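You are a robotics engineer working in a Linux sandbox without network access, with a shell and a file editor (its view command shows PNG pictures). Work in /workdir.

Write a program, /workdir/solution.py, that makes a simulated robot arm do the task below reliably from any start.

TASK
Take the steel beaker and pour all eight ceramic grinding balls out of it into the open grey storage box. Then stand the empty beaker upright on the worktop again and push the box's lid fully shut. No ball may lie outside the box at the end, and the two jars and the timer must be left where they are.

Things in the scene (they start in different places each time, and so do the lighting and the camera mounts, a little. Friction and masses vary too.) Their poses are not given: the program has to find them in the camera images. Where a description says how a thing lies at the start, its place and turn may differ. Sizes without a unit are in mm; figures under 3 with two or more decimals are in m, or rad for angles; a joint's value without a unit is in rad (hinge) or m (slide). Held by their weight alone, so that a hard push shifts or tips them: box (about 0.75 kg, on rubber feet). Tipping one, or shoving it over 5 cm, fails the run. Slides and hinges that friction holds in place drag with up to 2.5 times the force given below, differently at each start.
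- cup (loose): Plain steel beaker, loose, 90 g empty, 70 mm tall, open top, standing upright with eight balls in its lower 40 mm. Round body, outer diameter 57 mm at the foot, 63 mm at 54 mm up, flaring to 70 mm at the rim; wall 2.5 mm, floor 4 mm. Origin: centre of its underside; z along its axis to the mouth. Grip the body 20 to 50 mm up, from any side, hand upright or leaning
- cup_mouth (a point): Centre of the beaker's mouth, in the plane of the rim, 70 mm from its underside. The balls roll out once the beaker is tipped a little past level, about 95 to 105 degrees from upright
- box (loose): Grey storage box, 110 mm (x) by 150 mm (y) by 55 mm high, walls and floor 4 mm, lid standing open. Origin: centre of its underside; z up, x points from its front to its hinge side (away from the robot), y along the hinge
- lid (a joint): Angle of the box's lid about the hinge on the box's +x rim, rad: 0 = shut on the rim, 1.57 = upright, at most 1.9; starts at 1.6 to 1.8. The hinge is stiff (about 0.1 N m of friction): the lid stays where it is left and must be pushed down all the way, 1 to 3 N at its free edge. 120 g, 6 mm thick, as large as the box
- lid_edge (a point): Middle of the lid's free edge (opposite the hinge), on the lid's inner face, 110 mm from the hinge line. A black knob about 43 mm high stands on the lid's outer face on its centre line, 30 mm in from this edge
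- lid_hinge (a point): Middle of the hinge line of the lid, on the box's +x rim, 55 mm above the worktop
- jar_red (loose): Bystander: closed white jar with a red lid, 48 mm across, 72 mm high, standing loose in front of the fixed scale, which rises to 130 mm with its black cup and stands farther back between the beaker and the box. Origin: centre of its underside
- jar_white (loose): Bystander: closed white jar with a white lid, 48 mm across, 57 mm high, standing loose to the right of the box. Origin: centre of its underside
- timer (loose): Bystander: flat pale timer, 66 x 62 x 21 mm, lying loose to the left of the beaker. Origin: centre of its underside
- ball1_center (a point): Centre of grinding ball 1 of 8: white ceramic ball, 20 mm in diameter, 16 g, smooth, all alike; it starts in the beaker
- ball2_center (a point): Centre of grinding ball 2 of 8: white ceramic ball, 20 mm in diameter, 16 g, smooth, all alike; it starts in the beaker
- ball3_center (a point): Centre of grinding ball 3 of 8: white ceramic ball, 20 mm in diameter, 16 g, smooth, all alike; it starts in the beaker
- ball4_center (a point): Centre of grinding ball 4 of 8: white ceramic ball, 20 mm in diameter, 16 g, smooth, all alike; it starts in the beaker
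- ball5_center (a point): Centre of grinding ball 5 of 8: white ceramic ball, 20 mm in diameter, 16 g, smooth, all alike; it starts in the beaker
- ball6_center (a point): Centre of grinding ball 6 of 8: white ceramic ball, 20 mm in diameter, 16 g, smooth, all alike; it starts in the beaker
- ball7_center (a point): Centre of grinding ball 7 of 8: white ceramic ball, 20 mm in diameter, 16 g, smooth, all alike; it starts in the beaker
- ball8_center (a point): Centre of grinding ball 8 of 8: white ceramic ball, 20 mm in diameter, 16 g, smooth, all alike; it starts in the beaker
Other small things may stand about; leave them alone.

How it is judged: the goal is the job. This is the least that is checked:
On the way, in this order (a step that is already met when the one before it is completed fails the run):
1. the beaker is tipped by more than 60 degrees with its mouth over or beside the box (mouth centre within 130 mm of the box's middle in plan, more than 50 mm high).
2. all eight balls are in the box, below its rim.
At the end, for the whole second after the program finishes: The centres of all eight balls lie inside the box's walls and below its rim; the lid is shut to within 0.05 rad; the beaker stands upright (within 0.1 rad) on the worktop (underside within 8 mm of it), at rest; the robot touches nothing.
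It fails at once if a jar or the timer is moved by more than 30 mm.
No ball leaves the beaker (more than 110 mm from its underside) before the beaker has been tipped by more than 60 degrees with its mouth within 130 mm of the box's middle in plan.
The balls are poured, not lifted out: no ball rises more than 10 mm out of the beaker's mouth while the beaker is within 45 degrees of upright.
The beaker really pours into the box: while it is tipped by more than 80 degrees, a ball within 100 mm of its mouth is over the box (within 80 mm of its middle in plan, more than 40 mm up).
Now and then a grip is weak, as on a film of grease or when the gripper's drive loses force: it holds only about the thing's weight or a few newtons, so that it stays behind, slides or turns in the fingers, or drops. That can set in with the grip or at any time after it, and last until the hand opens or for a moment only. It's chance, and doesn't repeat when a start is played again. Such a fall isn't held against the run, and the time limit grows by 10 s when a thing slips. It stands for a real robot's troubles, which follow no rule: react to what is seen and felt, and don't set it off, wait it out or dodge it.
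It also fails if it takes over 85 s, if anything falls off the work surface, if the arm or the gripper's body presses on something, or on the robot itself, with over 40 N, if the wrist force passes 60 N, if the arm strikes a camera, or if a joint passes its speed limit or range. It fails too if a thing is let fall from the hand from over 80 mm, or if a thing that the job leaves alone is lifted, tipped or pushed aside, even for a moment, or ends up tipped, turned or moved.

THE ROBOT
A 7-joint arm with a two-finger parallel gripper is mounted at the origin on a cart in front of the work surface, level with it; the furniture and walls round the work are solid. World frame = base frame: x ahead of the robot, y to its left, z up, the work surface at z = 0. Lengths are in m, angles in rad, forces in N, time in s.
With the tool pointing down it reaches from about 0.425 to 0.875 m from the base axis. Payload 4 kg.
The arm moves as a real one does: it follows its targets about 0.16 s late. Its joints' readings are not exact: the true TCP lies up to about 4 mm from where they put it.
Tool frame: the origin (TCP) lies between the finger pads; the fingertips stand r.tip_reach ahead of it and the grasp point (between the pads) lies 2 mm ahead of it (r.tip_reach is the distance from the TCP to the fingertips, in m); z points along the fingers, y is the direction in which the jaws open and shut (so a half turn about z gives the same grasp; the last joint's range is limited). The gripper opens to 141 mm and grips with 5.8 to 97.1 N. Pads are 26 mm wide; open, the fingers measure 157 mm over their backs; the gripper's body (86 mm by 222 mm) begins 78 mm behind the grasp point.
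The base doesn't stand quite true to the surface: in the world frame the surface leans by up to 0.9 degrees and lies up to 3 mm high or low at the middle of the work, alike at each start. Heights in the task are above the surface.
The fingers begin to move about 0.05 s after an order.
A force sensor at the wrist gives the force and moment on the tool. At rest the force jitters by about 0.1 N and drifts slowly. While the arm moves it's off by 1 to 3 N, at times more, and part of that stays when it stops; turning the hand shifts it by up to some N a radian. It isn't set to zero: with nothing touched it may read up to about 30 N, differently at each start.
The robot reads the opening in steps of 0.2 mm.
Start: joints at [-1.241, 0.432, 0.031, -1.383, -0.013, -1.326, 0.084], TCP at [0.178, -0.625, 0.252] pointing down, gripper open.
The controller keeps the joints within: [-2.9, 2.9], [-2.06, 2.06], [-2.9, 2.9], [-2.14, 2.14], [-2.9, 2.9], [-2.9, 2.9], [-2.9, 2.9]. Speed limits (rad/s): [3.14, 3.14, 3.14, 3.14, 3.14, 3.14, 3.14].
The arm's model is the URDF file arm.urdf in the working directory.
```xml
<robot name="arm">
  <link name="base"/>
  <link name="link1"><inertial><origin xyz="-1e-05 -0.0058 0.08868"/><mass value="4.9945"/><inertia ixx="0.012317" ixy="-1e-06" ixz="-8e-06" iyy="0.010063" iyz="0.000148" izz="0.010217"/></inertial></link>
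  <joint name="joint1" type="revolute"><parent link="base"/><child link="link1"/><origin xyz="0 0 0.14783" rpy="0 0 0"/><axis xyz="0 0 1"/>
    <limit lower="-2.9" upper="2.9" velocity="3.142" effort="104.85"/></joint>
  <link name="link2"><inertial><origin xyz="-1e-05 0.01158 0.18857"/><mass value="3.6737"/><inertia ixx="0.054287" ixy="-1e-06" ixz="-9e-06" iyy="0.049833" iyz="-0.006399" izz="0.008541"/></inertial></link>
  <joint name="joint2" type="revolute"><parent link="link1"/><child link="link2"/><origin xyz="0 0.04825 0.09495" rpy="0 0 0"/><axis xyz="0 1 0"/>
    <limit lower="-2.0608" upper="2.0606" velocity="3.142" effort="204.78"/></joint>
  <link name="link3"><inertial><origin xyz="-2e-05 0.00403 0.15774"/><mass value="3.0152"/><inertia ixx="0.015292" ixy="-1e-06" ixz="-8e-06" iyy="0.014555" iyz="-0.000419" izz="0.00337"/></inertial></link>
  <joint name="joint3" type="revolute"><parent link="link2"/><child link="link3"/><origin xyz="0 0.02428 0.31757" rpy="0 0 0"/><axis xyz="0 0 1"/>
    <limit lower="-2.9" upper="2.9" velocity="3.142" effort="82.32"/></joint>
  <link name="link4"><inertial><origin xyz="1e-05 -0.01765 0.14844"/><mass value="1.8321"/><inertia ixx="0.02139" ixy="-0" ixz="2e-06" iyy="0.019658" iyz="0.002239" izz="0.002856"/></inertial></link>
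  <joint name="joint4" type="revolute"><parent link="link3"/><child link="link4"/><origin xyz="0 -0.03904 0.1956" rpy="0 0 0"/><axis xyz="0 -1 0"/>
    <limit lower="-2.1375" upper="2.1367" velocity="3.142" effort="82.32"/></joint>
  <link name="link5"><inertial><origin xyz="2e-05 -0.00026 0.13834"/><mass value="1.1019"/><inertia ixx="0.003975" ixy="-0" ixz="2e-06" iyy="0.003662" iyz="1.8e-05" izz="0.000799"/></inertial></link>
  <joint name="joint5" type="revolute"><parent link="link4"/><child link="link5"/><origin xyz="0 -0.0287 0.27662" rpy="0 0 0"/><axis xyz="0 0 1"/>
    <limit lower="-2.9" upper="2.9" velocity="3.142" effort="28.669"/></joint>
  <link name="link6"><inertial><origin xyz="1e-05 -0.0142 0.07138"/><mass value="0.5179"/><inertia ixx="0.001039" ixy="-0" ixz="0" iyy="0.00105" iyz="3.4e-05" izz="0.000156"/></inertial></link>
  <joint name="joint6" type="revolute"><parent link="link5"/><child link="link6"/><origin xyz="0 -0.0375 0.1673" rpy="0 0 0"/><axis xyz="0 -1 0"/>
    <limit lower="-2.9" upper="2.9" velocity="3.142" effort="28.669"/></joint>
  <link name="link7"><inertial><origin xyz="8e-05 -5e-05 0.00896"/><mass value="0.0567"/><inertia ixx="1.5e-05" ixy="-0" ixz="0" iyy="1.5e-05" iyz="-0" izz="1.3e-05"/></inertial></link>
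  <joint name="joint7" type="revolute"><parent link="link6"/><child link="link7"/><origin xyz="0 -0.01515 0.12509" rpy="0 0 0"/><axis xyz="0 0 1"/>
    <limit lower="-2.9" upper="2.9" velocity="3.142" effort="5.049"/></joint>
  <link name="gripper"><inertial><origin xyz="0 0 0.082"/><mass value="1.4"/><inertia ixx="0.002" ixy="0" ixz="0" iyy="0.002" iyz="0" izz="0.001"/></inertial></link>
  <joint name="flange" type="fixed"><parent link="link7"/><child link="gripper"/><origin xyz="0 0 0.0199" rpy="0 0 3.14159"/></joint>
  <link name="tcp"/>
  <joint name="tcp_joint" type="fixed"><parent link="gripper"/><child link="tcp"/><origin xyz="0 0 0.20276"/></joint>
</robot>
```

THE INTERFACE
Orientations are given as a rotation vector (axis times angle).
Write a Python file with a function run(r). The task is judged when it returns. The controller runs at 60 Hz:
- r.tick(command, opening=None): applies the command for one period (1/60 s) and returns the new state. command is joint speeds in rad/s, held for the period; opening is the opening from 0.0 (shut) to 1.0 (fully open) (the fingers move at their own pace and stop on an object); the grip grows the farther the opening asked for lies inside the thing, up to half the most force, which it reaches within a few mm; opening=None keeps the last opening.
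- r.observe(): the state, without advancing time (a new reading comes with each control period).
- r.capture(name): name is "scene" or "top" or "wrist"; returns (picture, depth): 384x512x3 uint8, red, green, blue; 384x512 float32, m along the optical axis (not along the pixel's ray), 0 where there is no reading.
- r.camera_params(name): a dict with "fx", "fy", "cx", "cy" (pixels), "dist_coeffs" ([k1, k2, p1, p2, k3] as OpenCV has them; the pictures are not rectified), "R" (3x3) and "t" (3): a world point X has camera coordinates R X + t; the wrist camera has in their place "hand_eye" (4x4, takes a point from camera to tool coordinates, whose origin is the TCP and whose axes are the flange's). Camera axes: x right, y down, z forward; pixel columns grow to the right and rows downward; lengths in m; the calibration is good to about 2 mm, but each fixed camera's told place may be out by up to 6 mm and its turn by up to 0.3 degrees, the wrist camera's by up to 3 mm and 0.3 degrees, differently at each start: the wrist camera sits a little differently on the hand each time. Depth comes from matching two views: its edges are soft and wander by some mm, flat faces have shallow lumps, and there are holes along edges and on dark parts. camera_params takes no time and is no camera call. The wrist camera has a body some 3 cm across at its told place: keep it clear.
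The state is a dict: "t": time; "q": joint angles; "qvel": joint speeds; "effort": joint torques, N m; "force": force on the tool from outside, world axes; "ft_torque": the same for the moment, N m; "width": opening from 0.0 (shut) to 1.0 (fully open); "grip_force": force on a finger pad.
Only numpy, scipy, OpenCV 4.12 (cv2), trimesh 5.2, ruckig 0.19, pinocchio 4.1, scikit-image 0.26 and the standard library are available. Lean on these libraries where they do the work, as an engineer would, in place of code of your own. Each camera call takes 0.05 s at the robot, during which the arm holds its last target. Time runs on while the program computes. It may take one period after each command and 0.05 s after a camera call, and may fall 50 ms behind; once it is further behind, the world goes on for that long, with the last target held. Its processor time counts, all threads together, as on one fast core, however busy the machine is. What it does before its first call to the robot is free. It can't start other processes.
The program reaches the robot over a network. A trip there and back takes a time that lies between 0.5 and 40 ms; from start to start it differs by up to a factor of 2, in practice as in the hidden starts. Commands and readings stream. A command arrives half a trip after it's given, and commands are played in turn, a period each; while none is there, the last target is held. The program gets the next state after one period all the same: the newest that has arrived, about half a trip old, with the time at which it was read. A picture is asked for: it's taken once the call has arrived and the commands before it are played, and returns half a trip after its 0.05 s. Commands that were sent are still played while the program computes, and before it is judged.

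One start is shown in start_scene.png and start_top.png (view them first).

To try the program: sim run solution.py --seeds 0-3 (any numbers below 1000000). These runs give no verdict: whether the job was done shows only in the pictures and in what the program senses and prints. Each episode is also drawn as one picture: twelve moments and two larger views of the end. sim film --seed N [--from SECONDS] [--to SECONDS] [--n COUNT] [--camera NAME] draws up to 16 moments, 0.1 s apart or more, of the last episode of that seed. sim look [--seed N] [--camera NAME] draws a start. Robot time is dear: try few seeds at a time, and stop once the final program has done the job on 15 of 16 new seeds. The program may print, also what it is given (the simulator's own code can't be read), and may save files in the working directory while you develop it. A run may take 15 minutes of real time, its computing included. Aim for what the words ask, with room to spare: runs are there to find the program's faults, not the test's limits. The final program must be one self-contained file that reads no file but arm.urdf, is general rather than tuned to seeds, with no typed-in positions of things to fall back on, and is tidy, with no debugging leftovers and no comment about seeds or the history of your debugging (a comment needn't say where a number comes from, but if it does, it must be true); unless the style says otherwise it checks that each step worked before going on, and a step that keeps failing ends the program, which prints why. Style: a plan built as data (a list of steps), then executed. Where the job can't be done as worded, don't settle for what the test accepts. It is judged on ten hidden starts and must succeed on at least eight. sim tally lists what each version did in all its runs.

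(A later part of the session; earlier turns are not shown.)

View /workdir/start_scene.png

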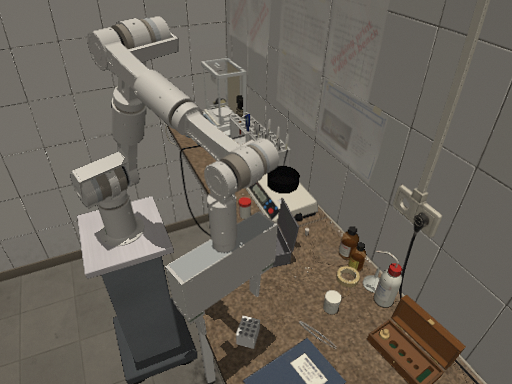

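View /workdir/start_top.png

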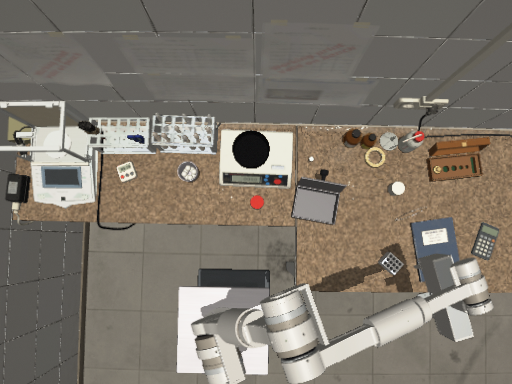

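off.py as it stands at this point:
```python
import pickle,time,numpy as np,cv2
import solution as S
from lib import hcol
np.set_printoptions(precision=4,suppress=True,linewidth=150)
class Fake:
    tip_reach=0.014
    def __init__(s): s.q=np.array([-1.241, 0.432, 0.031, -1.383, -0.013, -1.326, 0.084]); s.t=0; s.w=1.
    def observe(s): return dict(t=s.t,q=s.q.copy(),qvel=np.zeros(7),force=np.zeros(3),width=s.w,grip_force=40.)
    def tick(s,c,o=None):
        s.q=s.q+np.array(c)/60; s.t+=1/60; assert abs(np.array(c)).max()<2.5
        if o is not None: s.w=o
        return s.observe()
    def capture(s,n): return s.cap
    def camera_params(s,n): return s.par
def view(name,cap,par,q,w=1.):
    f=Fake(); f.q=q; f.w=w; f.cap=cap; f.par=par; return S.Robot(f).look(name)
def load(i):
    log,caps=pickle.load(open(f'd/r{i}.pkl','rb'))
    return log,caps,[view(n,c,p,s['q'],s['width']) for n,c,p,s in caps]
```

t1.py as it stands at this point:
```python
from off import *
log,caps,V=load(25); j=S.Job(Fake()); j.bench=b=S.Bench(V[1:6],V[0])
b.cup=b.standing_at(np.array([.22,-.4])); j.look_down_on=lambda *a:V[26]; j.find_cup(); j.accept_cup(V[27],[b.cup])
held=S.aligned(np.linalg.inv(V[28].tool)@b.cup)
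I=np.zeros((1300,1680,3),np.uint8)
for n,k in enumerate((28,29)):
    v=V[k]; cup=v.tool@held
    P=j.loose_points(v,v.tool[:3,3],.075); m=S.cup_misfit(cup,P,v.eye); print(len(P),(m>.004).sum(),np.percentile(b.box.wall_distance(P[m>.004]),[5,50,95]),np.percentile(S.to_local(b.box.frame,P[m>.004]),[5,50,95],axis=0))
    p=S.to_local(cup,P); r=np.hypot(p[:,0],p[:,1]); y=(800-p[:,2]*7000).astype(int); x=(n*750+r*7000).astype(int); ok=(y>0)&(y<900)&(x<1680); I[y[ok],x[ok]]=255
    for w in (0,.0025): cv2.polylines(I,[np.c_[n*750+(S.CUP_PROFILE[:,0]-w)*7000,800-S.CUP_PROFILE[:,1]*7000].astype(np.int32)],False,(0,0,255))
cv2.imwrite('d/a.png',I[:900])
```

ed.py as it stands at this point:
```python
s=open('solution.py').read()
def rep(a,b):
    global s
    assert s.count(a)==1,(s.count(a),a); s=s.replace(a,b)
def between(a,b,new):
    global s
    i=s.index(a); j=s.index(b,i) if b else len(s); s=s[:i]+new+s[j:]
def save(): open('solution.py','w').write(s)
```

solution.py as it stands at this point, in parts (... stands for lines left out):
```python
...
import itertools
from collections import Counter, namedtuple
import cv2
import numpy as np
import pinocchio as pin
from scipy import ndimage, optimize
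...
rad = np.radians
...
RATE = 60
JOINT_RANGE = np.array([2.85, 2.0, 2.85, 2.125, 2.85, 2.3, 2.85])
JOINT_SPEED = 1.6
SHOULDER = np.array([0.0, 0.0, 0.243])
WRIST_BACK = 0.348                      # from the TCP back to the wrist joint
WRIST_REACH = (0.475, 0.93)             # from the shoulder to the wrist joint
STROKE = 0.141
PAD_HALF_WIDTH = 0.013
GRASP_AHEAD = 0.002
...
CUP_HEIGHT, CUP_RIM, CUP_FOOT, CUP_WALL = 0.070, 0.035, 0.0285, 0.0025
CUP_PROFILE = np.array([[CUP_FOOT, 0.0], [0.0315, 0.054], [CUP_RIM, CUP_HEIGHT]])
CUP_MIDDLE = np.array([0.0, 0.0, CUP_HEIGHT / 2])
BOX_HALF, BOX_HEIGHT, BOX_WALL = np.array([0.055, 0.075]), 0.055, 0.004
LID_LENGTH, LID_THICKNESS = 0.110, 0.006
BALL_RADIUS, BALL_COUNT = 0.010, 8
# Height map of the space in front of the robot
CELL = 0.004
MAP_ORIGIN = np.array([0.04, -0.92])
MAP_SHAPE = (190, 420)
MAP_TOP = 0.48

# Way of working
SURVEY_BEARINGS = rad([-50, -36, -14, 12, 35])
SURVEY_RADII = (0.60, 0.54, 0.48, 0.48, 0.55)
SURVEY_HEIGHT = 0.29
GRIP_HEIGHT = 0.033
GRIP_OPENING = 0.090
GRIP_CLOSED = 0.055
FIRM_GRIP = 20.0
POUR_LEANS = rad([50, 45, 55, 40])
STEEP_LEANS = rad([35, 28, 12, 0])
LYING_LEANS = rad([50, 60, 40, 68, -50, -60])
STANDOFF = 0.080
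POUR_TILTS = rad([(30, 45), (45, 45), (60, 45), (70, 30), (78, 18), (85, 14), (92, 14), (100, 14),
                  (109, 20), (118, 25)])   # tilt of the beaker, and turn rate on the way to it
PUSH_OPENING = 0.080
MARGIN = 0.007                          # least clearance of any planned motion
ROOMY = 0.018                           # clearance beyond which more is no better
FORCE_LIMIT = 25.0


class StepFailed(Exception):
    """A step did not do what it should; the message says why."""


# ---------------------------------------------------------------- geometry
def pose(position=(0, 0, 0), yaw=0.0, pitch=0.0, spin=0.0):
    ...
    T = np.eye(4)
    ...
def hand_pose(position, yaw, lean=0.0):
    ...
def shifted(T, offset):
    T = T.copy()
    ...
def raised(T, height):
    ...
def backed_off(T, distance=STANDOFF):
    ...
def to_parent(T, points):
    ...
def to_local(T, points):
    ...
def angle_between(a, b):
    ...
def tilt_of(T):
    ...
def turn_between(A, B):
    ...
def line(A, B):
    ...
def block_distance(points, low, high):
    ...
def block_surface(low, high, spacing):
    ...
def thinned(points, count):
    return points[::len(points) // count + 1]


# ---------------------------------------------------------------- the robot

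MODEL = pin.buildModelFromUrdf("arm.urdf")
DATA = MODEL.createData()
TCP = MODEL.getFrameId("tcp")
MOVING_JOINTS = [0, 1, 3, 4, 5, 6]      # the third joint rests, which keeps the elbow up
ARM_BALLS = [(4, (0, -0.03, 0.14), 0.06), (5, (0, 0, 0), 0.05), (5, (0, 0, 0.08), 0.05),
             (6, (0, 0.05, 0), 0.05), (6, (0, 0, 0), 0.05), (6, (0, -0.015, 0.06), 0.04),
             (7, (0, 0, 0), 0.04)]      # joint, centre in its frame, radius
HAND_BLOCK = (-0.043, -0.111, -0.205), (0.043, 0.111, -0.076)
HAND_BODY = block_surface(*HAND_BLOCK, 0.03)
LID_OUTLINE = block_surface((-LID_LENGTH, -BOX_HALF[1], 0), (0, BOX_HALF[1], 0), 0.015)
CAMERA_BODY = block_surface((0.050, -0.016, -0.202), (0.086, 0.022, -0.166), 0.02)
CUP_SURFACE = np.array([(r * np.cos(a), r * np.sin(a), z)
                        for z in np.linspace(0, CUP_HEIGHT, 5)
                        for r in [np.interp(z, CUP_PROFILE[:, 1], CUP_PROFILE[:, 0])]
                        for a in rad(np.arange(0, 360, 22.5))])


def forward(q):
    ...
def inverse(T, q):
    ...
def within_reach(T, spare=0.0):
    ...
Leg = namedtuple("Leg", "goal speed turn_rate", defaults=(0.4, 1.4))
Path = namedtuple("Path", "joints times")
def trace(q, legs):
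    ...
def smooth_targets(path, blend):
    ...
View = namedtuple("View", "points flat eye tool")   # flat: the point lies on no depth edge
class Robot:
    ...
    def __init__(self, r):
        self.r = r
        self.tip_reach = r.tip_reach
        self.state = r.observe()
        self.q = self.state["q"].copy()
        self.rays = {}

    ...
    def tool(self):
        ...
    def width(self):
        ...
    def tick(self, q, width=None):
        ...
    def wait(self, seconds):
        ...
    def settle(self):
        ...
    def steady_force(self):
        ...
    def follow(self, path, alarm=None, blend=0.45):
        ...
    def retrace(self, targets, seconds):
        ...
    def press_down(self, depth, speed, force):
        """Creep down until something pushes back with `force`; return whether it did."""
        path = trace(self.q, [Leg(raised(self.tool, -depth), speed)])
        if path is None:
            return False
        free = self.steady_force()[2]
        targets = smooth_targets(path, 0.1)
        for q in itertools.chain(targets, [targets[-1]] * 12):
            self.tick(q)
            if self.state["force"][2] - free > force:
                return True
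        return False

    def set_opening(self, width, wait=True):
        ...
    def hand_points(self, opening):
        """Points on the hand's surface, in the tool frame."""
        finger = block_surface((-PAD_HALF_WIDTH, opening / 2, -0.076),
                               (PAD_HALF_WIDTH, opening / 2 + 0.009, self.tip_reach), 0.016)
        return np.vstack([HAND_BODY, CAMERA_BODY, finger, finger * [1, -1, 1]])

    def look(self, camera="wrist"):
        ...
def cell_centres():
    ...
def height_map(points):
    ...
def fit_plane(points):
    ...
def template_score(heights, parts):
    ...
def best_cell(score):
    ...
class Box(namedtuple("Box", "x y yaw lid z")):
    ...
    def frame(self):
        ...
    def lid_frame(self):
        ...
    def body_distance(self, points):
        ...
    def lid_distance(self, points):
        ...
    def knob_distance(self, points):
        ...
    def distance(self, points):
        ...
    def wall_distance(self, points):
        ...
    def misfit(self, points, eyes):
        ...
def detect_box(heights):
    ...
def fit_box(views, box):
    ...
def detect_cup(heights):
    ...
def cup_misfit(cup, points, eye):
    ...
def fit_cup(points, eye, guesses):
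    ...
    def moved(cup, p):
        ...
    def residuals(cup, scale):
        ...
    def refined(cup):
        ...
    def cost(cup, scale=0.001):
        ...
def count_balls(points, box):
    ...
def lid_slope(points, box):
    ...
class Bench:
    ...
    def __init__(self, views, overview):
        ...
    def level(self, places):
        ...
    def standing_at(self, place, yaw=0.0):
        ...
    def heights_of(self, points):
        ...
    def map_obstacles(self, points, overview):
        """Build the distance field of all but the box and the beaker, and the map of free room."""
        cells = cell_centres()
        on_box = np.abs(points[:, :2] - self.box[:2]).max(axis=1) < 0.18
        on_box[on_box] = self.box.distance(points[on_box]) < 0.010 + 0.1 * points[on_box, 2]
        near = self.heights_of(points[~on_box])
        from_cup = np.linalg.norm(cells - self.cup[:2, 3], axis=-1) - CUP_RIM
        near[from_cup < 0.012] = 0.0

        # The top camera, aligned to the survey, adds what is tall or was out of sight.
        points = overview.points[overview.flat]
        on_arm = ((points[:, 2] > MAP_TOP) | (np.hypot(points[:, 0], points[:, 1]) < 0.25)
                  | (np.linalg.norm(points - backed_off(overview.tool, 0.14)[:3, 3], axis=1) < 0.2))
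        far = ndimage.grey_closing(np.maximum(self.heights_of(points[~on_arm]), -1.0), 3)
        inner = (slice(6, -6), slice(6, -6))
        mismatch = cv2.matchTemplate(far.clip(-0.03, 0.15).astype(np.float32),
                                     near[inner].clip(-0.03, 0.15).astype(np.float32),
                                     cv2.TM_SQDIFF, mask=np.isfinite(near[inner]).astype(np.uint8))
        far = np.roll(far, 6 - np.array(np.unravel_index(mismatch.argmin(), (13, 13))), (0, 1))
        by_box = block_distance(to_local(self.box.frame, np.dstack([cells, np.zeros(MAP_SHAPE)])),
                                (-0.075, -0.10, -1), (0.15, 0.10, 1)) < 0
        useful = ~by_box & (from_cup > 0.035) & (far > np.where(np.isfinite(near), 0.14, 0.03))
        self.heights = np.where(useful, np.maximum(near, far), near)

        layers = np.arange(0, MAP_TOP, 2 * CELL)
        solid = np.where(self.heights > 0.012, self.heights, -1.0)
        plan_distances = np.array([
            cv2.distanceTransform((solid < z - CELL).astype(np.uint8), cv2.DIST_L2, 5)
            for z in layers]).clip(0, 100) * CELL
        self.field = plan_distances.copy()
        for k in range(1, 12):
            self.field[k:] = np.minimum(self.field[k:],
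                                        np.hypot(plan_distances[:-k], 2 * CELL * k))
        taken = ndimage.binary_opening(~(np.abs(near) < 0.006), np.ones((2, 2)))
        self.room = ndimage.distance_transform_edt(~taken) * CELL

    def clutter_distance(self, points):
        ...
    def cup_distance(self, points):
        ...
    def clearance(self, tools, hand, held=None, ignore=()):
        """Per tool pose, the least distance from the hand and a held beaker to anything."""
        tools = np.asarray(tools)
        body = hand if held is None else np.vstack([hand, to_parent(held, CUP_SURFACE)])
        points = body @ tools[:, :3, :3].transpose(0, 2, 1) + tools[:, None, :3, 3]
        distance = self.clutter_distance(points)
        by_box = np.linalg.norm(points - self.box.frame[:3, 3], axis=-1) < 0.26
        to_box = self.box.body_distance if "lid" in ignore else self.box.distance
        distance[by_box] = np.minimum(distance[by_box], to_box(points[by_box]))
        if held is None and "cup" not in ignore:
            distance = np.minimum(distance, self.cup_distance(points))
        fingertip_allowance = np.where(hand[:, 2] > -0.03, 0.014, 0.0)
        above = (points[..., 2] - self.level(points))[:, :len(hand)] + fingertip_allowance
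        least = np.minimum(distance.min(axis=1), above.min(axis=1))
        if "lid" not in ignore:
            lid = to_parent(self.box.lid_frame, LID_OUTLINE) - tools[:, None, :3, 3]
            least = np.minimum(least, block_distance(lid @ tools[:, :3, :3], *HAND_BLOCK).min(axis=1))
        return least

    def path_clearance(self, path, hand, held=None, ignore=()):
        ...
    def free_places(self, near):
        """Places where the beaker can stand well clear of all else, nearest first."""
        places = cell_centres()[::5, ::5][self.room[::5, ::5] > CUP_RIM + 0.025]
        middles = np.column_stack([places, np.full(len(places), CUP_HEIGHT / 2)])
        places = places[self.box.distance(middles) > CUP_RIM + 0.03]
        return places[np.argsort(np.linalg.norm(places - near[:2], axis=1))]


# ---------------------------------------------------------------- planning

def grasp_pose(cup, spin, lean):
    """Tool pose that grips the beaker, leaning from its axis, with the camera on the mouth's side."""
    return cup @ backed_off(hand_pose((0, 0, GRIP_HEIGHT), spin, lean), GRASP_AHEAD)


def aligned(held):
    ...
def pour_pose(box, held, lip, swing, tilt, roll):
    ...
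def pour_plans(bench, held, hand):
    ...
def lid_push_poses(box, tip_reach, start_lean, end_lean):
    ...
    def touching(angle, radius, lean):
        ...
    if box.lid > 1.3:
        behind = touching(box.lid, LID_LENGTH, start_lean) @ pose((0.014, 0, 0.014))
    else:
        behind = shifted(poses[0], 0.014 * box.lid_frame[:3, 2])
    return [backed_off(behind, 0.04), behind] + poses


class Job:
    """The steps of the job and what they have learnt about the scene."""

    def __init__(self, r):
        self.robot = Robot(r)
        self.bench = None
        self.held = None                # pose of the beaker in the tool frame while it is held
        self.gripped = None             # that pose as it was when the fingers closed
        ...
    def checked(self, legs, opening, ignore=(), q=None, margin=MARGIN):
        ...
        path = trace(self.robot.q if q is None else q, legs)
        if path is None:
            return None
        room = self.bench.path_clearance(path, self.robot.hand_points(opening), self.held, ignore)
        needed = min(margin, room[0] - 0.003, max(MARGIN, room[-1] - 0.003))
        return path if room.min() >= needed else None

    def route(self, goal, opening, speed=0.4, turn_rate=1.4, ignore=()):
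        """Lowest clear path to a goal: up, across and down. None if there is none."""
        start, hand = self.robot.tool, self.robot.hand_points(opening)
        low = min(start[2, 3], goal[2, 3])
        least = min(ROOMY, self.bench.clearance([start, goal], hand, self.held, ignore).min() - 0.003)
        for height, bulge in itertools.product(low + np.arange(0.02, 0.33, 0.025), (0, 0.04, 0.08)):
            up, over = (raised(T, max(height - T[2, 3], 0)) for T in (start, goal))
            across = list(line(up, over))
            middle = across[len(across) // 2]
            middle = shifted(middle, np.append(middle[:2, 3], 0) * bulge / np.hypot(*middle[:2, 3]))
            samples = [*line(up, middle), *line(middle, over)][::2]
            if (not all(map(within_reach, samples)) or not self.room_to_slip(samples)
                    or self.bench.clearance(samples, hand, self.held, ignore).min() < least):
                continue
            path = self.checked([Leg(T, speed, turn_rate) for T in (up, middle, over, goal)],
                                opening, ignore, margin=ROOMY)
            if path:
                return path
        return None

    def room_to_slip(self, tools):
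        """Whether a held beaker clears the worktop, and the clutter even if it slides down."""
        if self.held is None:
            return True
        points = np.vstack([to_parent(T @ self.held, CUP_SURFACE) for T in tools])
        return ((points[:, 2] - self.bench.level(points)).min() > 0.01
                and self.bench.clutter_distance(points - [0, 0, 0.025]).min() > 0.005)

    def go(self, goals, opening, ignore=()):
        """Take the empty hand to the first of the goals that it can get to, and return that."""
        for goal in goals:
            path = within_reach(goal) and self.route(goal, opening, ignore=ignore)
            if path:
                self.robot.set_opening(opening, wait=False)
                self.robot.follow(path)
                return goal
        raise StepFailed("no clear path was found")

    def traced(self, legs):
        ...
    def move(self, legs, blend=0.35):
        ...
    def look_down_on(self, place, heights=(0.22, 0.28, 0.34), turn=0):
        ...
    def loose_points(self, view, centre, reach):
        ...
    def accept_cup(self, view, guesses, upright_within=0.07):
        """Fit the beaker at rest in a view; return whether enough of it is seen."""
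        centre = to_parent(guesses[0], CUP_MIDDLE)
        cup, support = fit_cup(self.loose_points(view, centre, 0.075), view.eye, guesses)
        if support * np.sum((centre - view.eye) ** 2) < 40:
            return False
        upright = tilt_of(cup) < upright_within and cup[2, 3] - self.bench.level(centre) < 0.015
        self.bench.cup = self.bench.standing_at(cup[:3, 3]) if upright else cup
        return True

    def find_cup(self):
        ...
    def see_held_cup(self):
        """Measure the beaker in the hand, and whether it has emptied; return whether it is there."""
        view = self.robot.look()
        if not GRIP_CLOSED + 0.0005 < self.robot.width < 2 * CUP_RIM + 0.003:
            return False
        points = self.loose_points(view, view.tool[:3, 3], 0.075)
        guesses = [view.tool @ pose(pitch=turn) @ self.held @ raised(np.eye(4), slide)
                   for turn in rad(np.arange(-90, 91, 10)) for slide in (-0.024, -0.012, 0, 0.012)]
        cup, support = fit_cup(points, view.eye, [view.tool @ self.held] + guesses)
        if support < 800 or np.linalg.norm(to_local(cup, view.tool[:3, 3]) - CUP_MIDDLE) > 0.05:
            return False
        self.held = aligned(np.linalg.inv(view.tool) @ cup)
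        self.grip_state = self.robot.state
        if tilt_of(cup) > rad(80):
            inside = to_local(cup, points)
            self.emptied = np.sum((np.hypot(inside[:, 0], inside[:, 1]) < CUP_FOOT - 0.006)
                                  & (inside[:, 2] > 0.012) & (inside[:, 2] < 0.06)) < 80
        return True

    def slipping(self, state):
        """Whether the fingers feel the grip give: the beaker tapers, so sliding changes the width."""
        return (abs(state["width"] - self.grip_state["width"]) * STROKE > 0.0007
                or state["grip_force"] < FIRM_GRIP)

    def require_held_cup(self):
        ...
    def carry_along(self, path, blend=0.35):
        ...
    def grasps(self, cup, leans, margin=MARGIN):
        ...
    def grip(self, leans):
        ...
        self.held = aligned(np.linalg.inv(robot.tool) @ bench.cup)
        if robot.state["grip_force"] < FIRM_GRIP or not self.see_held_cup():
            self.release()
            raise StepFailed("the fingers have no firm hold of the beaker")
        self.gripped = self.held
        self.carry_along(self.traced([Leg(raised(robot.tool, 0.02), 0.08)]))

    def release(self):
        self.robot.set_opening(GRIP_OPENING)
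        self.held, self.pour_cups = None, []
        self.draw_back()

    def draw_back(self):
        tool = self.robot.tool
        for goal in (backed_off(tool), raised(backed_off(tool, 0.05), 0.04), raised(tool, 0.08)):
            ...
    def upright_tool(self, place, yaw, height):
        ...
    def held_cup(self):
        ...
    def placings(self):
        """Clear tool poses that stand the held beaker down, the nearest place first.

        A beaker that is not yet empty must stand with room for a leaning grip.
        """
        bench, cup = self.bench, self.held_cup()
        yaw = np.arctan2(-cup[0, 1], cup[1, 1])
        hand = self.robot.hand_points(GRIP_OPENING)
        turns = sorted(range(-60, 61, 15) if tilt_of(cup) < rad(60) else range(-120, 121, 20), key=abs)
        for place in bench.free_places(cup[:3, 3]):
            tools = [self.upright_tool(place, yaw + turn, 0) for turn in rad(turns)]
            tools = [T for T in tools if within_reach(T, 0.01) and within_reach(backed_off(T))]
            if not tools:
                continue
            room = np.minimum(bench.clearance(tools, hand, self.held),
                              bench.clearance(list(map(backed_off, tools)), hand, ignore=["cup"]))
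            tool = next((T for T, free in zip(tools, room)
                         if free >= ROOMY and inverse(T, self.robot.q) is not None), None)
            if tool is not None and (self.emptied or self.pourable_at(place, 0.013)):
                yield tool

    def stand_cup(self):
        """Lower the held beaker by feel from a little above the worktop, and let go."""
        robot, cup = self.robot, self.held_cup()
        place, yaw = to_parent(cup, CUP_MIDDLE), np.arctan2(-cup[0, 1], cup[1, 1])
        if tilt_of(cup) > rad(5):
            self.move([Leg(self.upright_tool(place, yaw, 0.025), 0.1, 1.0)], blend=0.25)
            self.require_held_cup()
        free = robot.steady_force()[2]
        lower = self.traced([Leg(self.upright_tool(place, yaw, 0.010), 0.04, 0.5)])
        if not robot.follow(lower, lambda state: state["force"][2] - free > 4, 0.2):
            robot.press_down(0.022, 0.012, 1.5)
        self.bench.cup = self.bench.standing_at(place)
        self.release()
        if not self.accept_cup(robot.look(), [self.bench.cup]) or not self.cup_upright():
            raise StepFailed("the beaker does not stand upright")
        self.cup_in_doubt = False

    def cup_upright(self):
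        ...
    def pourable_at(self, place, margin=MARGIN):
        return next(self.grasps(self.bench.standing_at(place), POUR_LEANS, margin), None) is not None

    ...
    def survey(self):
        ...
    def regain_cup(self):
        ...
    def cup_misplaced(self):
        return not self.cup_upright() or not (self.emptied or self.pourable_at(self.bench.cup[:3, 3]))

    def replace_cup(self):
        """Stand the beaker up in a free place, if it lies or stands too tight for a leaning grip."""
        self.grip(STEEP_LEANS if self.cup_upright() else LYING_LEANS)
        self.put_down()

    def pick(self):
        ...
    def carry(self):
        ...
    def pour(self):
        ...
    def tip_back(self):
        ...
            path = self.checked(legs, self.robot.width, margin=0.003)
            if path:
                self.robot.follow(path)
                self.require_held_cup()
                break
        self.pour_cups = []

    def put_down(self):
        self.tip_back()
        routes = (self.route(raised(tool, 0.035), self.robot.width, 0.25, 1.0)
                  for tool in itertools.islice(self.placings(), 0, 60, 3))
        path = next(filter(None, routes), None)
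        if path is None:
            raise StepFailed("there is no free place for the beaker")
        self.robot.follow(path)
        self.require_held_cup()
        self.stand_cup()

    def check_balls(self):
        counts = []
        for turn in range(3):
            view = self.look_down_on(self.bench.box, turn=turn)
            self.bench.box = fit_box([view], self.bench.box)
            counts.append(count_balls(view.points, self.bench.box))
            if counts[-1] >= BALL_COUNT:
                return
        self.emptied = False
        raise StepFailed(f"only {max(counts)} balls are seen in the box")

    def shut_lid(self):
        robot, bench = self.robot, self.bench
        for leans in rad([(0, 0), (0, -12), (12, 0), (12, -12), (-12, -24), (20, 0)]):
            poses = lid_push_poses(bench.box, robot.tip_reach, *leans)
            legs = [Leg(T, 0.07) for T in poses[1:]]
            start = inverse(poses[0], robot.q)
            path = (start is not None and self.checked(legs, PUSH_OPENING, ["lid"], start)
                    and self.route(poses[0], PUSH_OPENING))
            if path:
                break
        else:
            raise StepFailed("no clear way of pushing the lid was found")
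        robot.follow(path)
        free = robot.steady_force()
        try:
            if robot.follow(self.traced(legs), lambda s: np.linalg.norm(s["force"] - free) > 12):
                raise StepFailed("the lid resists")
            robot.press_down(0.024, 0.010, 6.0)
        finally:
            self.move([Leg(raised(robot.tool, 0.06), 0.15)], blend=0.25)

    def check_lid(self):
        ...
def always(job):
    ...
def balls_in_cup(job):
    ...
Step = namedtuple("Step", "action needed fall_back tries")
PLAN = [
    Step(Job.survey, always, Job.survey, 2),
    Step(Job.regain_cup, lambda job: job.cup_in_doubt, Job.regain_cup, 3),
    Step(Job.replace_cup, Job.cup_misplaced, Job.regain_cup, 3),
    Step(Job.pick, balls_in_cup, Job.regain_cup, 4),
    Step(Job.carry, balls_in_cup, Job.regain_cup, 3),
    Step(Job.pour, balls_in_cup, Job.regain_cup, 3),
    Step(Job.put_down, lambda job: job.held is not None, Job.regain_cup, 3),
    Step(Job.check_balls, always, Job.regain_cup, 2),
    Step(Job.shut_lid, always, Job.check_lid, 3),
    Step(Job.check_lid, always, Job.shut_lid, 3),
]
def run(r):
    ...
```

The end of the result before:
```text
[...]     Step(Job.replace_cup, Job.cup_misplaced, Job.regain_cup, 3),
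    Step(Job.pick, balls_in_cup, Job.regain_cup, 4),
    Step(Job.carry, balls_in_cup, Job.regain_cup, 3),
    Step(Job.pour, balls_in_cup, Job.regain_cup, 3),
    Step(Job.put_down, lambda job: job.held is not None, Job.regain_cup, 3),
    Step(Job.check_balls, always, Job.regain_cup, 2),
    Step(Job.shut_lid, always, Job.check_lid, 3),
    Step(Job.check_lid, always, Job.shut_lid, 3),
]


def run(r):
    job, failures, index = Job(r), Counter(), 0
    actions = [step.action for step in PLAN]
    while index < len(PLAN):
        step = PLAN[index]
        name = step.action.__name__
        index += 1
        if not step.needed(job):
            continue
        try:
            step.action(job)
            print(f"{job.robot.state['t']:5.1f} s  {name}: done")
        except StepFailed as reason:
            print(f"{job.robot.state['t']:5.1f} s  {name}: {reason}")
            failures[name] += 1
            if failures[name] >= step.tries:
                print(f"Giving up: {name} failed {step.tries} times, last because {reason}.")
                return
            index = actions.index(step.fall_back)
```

```bash
cd /workdir; export OPENBLAS_NUM_THREADS=1; cat > t1.py <<'E'
from off import *
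bc=S.best_cell; sc=[]
def b2(s): o=bc(s); sc.append(float(o[0])); return o
S.best_cell=b2
def crowds(points,box):
    local=S.to_local(box.frame,points); inside=np.all(np.abs(local[:,:2])<S.BOX_HALF-.007,axis=1); h=local[:,2]-np.percentile(local[inside,2],25)
    tops=local[inside&(h>.015)&(h<.026),:2]; pa=np.prod(2*(S.BOX_HALF-.007))/inside.sum(); o=[]
    while len(tops) and len(o)<9:
        a=np.linalg.norm(tops[:,None]-tops,axis=2); c=(a<.007).sum(1); o.append(round(float(c.max()*pa/(np.pi*.007**2)),2)); tops=tops[a[c.argmax()]>.0125]
    return o[6:]
for i in [*range(6,25),27]:
    log,caps,V=load(i); sc.clear(); b=S.Bench(V[1:6],V[0]); box=S.fit_box([V[-2]],b.box)
    rel=[]
    for k in range(1,len(log)):
        if log[k][1] and log[k-1][1] and log[k-1][1]<.4 and log[k][1]>.6:
            f=np.array([l[2]['force'][2] for l in log[k-30:k+12]]); rel.append((f[[-17,-15,-13,-11,-9,-7]]-np.median(f[:20])).round(1))
    print(i,'box %.2f cup %.2f'%(max(sc[:-1]),sc[-1]),crowds(V[-2].points,box),rel[-1])
E
python t1.py
```

```text
6 box 0.97 cup 0.80 [0.99, 0.87] [-0.1 -0.  -0.1 -0.1 -0.1  1.4]
7 box 0.79 cup 0.84 [1.01, 0.99] [0.2 0.2 2.  4.3 5.5 0.6]
8 box 0.99 cup 0.96 [1.03, 1.01] [0.5 0.9 3.1 5.6 6.7 1. ]
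9 box 0.69 cup 1.00 [0.92, 0.91, 0.02] [0.  0.9 2.3 4.  4.8 0.5]
10 box 1.00 cup 0.89 [0.87, 0.85] [-0.   0.1  2.   4.3  5.5  0.4]
11 box 0.94 cup 0.78 [1.04, 1.03] [-0.4 -0.3  1.9  4.2  5.5  0.4]
12 box 0.99 cup 0.82 [1.02, 0.95, 0.01] [-0.2 -0.2  2.5  4.8  6.   1. ]
13 box 0.98 cup 0.93 [0.97, 0.95] [0.3 0.  2.8 4.9 5.9 0.3]
14 box 0.93 cup 0.88 [0.98, 0.98] [0.3 0.4 2.3 3.8 5.  0.8]
15 box 0.93 cup 0.86 [1.0, 0.98, 0.03] [-0.   0.3  2.3  4.8  6.7  1. ]
16 box 0.89 cup 0.98 [1.03, 1.0] [-0.3 -0.3  2.5  5.1  6.5  0.7]
17 box 0.99 cup 0.96 [1.05, 1.02] [-0.3 -0.7  2.6  4.9  6.4  1.1]
18 box 0.99 cup 0.91 [1.0, 0.96, 0.01] [0.2 0.1 2.2 4.  5.1 0.4]
19 box 0.99 cup 0.77 [0.99, 0.97, 0.02] [-0.1  0.2  2.9  4.8  5.8 -0.1]
20 box 0.92 cup 0.98 [1.02, 1.01, 0.01] [-0.1  0.3  2.   3.1  3.3  0.1]
Traceback (most recent call last):
  File "/workdir/t1.py", line 17, in <module>
    print(i,'box %.2f cup %.2f'%(max(sc[:-1]),sc[-1]),crowds(V[-2].points,box),rel[-1])
                                                                               ~~~^^^^
IndexError: list index out of range
```

```bash
cd /workdir; export OPENBLAS_NUM_THREADS=1; python - <<'E'
from ed import *
import ed
rep('''        targets = smooth_targets(path, 0.1)
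        for q in itertools.chain(targets, [targets[-1]] * 12):
            self.tick(q)
            if self.state["force"][2] - free > force:
''','''        targets, pressed = smooth_targets(path, 0.1), 0
        for q in itertools.chain(targets, [targets[-1]] * 12):
            self.tick(q)
            pressed = pressed + 1 if self.state["force"][2] - free > force else 0
            if pressed == 3:
''')
rep("press_down(0.022, 0.012, 1.5)","press_down(0.022, 0.012, 2.0)")
rep('''            robot.press_down(0.024, 0.010, 6.0)
''','''            if not robot.press_down(0.024, 0.010, 6.0):
                raise StepFailed("the lid was not felt to meet the rim")
''')
rep('''        places = places[self.box.distance(middles) > CUP_RIM + 0.03]
''','''        x, y, _ = to_local(self.box.frame, middles).T
        behind_lid = (x > BOX_HALF[0]) & (np.abs(y) < 0.2)
        places = places[(self.box.distance(middles) > CUP_RIM + 0.03) & ~behind_lid]
''')
rep('''can stand well clear of all else, nearest first."""''','''can stand well clear of all, and not behind the lid; nearest first."""''')
rep('''"""Places where the beaker can stand well clear of all, and not behind the lid; nearest first."""''','''"""Places for the beaker, well clear of all else and not behind the lid; nearest first."""''')
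rep("CAMERA_BODY = block_surface((0.050, -0.016, -0.202), (0.086, 0.022, -0.166), 0.02)\n","CAMERA_BODY = block_surface([-0.018] * 3, [0.018] * 3, 0.02)\n")
rep("        self.rays = {}\n","        self.camera_body = CAMERA_BODY + r.camera_params(\"wrist\")[\"hand_eye\"][:3, 3]\n        self.rays = {}\n")
rep("[HAND_BODY, CAMERA_BODY, finger","[HAND_BODY, self.camera_body, finger")
rep("LID_OUTLINE = block_surface((-LID_LENGTH, -BOX_HALF[1], 0), (0, BOX_HALF[1], 0), 0.015)\n","")
rep("CUP_SURFACE = ","LID_SURFACE = block_surface((-LID_LENGTH, -BOX_HALF[1], 0), (0, BOX_HALF[1], 0), 0.015)\nCUP_SURFACE = ")
ed.s=ed.s.replace("LID_OUTLINE","LID_SURFACE").replace("ARM_BALLS","ARM_SPHERES")
between("ARM_SPHERES = [","HAND_BLOCK =",'''
# Shapes for collision checks; each sphere of the arm is (joint, centre in its frame, radius).
ARM_SPHERES = [(4, (0, -0.03, 0.14), 0.06), (5, (0, 0, 0), 0.05), (5, (0, 0, 0.08), 0.05),
               (6, (0, 0.05, 0), 0.05), (6, (0, 0, 0), 0.05), (6, (0, -0.015, 0.06), 0.04),
               (7, (0, 0, 0), 0.04)]
''')
rep("self.heights = np.where","heights = np.where"); rep("np.where(self.heights > 0.012, self.heights, -1.0)","np.where(heights > 0.012, heights, -1.0)")
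rep('''        layers = np.arange(0, MAP_TOP''','''        # Each layer holds the distance to what reaches up to it or to a layer below it.
        layers = np.arange(0, MAP_TOP''')
rep('''            least = np.minimum(least, block_distance(lid @ tools[:, :3, :3], *HAND_BLOCK).min(axis=1))
''','''            to_hand = block_distance(lid @ tools[:, :3, :3], *HAND_BLOCK)
            least = np.minimum(least, to_hand.min(axis=1))
''')
rep("turn_rate=1.4, ignore=()):","turn_rate=1.4):")
rep("hand, self.held, ignore).min() - 0.003)","hand, self.held).min() - 0.003)")
rep("clearance(samples, hand, self.held, ignore)","clearance(samples, hand, self.held)")
rep("opening, ignore, margin=ROOMY)","opening, margin=ROOMY)")
rep("def go(self, goals, opening, ignore=()):","def go(self, goals, opening):")
rep("self.route(goal, opening, ignore=ignore)","self.route(goal, opening)")
rep('''        self.draw_back()

    def draw_back(self):
''','')
rep('''    def release(self):
''','''    def release(self):
        """Open the fingers and draw the hand back."""
''')
rep("self.held @ raised(np.eye(4), slide)","self.held @ pose((0, 0, slide))")
rep('''"""Tool pose that grips the beaker, leaning from its axis, with the camera on the mouth's side."""''','''"""Tool pose that grips the beaker's body, leaning away from its axis."""''')
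rep('''"""Measure the beaker in the hand, and whether it has emptied; return whether it is there."""''','''"""Measure the beaker in the hand and see if it has emptied; return whether it is there."""''')
rep('''"""Whether the fingers feel the grip give: the beaker tapers, so sliding changes the width."""''','''"""Whether the fingers feel the grip give; as the beaker tapers, sliding moves them."""''')
rep('''        turns = sorted(range(-60, 61, 15) if tilt_of(cup) < rad(60) else range(-120, 121, 20), key=abs)
''','''        turns = range(-60, 61, 15) if tilt_of(cup) < rad(60) else range(-120, 121, 20)
        turns = rad(sorted(turns, key=abs))
''')
rep("for turn in rad(turns)]","for turn in turns]")
rep('''        return next(self.grasps(self.bench.standing_at(place), POUR_LEANS, margin), None) is not None
''','''        grasps = self.grasps(self.bench.standing_at(place), POUR_LEANS, margin)
        return next(grasps, None) is not None
''')
rep('''        return not self.cup_upright() or not (self.emptied or self.pourable_at(self.bench.cup[:3, 3]))
''','''        place = self.bench.cup[:3, 3]
        return not (self.cup_upright() and (self.emptied or self.pourable_at(place)))
''')
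rep('''"""Stand the beaker up in a free place, if it lies or stands too tight for a leaning grip."""''','''"""Stand the beaker in a free place, if it lies or stands too tight for a leaning grip."""''')
rep('''        if support * np.sum((centre - view.eye) ** 2) < 40:
''','''        if support * np.sum((centre - view.eye) ** 2) < 40:     # pixels, as if seen from 1 m
''')
rep('''    def put_down(self):
''','''    def put_down(self):
        """Stand the held beaker on the nearest free place."""
''')
rep('''    def check_balls(self):
''','''    def check_balls(self):
        """Count the balls in the box from above, from other sides too if some seem missing."""
''')
rep('''    def shut_lid(self):
''','''    def shut_lid(self):
        """Push the lid over with a fingertip on each side of the knob, and press it home."""
''')
rep("GRIP_CLOSED = 0.055\nFIRM_GRIP = 20.0\n","GRIP_CLOSED = 0.055                     # a few mm inside the beaker, for a full grip\nFIRM_GRIP = 20.0                        # N on a pad\n")
rep("FORCE_LIMIT = 25.0\n","FORCE_LIMIT = 25.0                      # N at the wrist that count as a collision\n")
rep("SURVEY_BEARINGS = rad([-50, -36, -14, 12, 35])\n","SURVEY_BEARINGS = rad([-50, -36, -14, 12, 35])   # camera stations that cover the bench\n")
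rep('''# ---------------------------------------------------------------- planning''','''# ---------------------------------------------------------------- motions of the job''')
rep('''class Job:
''','''# ---------------------------------------------------------------- the job

class Job:
''')
save()
E
awk 'length>100{print FILENAME":"FNR": "length}' solution.py; python -m pyflakes solution.py 2>/dev/null; sim run solution.py --seeds 100-107 | grep -v drawn
```

```text
seed 100: ran (47.69 s, 1.76 s of it while the program computed)
  peaks (forces smoothed over 0.04 s; joint_speed as a share of its limit): {'wrist_N': 13.86, 'joint_speed': 0.54}
  printed:
      7.5 s  survey: done
     13.0 s  pick: done
     17.5 s  carry: done
     24.2 s  pour: done
     34.6 s  put_down: done
     37.7 s  check_balls: done
     45.1 s  shut_lid: done
     46.4 s  check_lid: done
seed 101: ran (46.65 s, 1.6 s of it while the program computed)
  peaks (forces smoothed over 0.04 s; joint_speed as a share of its limit): {'wrist_N': 14.54, 'joint_speed': 0.54}
  printed:
      7.7 s  survey: done
     13.2 s  pick: done
     18.0 s  carry: done
     24.6 s  pour: done
     33.4 s  put_down: done
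     36.2 s  check_balls: done
     43.9 s  shut_lid: done
     45.4 s  check_lid: done
seed 102: ran (46.38 s, 1.62 s of it while the program computed)
  peaks (forces smoothed over 0.04 s; joint_speed as a share of its limit): {'wrist_N': 14.13, 'joint_speed': 0.56}
  printed:
      7.9 s  survey: done
     13.2 s  pick: done
     17.1 s  carry: done
     24.0 s  pour: done
     32.7 s  put_down: done
     35.7 s  check_balls: done
     43.4 s  shut_lid: done
     45.1 s  check_lid: done
seed 103: ran (49.49 s, 1.69 s of it while the program computed)
  peaks (forces smoothed over 0.04 s; joint_speed as a share of its limit): {'wrist_N': 13.78, 'joint_speed': 0.54}
  printed:
      7.9 s  survey: done
     13.5 s  pick: done
     18.5 s  carry: done
     25.3 s  pour: done
     35.3 s  put_down: done
     38.8 s  check_balls: done
     46.7 s  shut_lid: done
     48.2 s  check_lid: done
seed 104: ran (48.21 s, 1.64 s of it while the program computed)
  peaks (forces smoothed over 0.04 s; joint_speed as a share of its limit): {'wrist_N': 14.32, 'joint_speed': 0.52}
  printed:
      7.7 s  survey: done
     13.5 s  pick: done
     18.5 s  carry: done
     25.1 s  pour: done
     34.7 s  put_down: done
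     37.9 s  check_balls: done
     45.1 s  shut_lid: done
     46.9 s  check_lid: done
seed 105: ran (55.44 s, 1.88 s of it while the program computed)
  peaks (forces smoothed over 0.04 s; joint_speed as a share of its limit): {'wrist_N': 15.74, 'joint_speed': 0.54}
  printed:
      7.6 s  survey: done
     12.8 s  pick: the grip has gone weak
     16.3 s  regain_cup: done
     20.6 s  pick: done
     25.0 s  carry: done
     32.0 s  pour: done
     41.9 s  put_down: done
     45.4 s  check_balls: done
     52.7 s  shut_lid: done
     54.1 s  check_lid: done
seed 106: ran (48.34 s, 1.72 s of it while the program computed)
  peaks (forces smoothed over 0.04 s; joint_speed as a share of its limit): {'wrist_N': 14.56, 'joint_speed': 0.54}
  printed:
      7.7 s  survey: done
     13.3 s  pick: done
     18.1 s  carry: done
     25.2 s  pour: done
     34.3 s  put_down: done
     37.3 s  check_balls: done
     45.6 s  shut_lid: done
     47.0 s  check_lid: done
seed 107: ran (45.68 s, 1.63 s of it while the program computed)
  peaks (forces smoothed over 0.04 s; joint_speed as a share of its limit): {'wrist_N': 12.36, 'joint_speed': 0.52}
  printed:
      7.5 s  survey: done
     13.0 s  pick: done
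     17.3 s  carry: done
     24.0 s  pour: done
     32.6 s  put_down: done
     35.6 s  check_balls: done
     42.9 s  shut_lid: done
     44.4 s  check_lid: done
8 run
```

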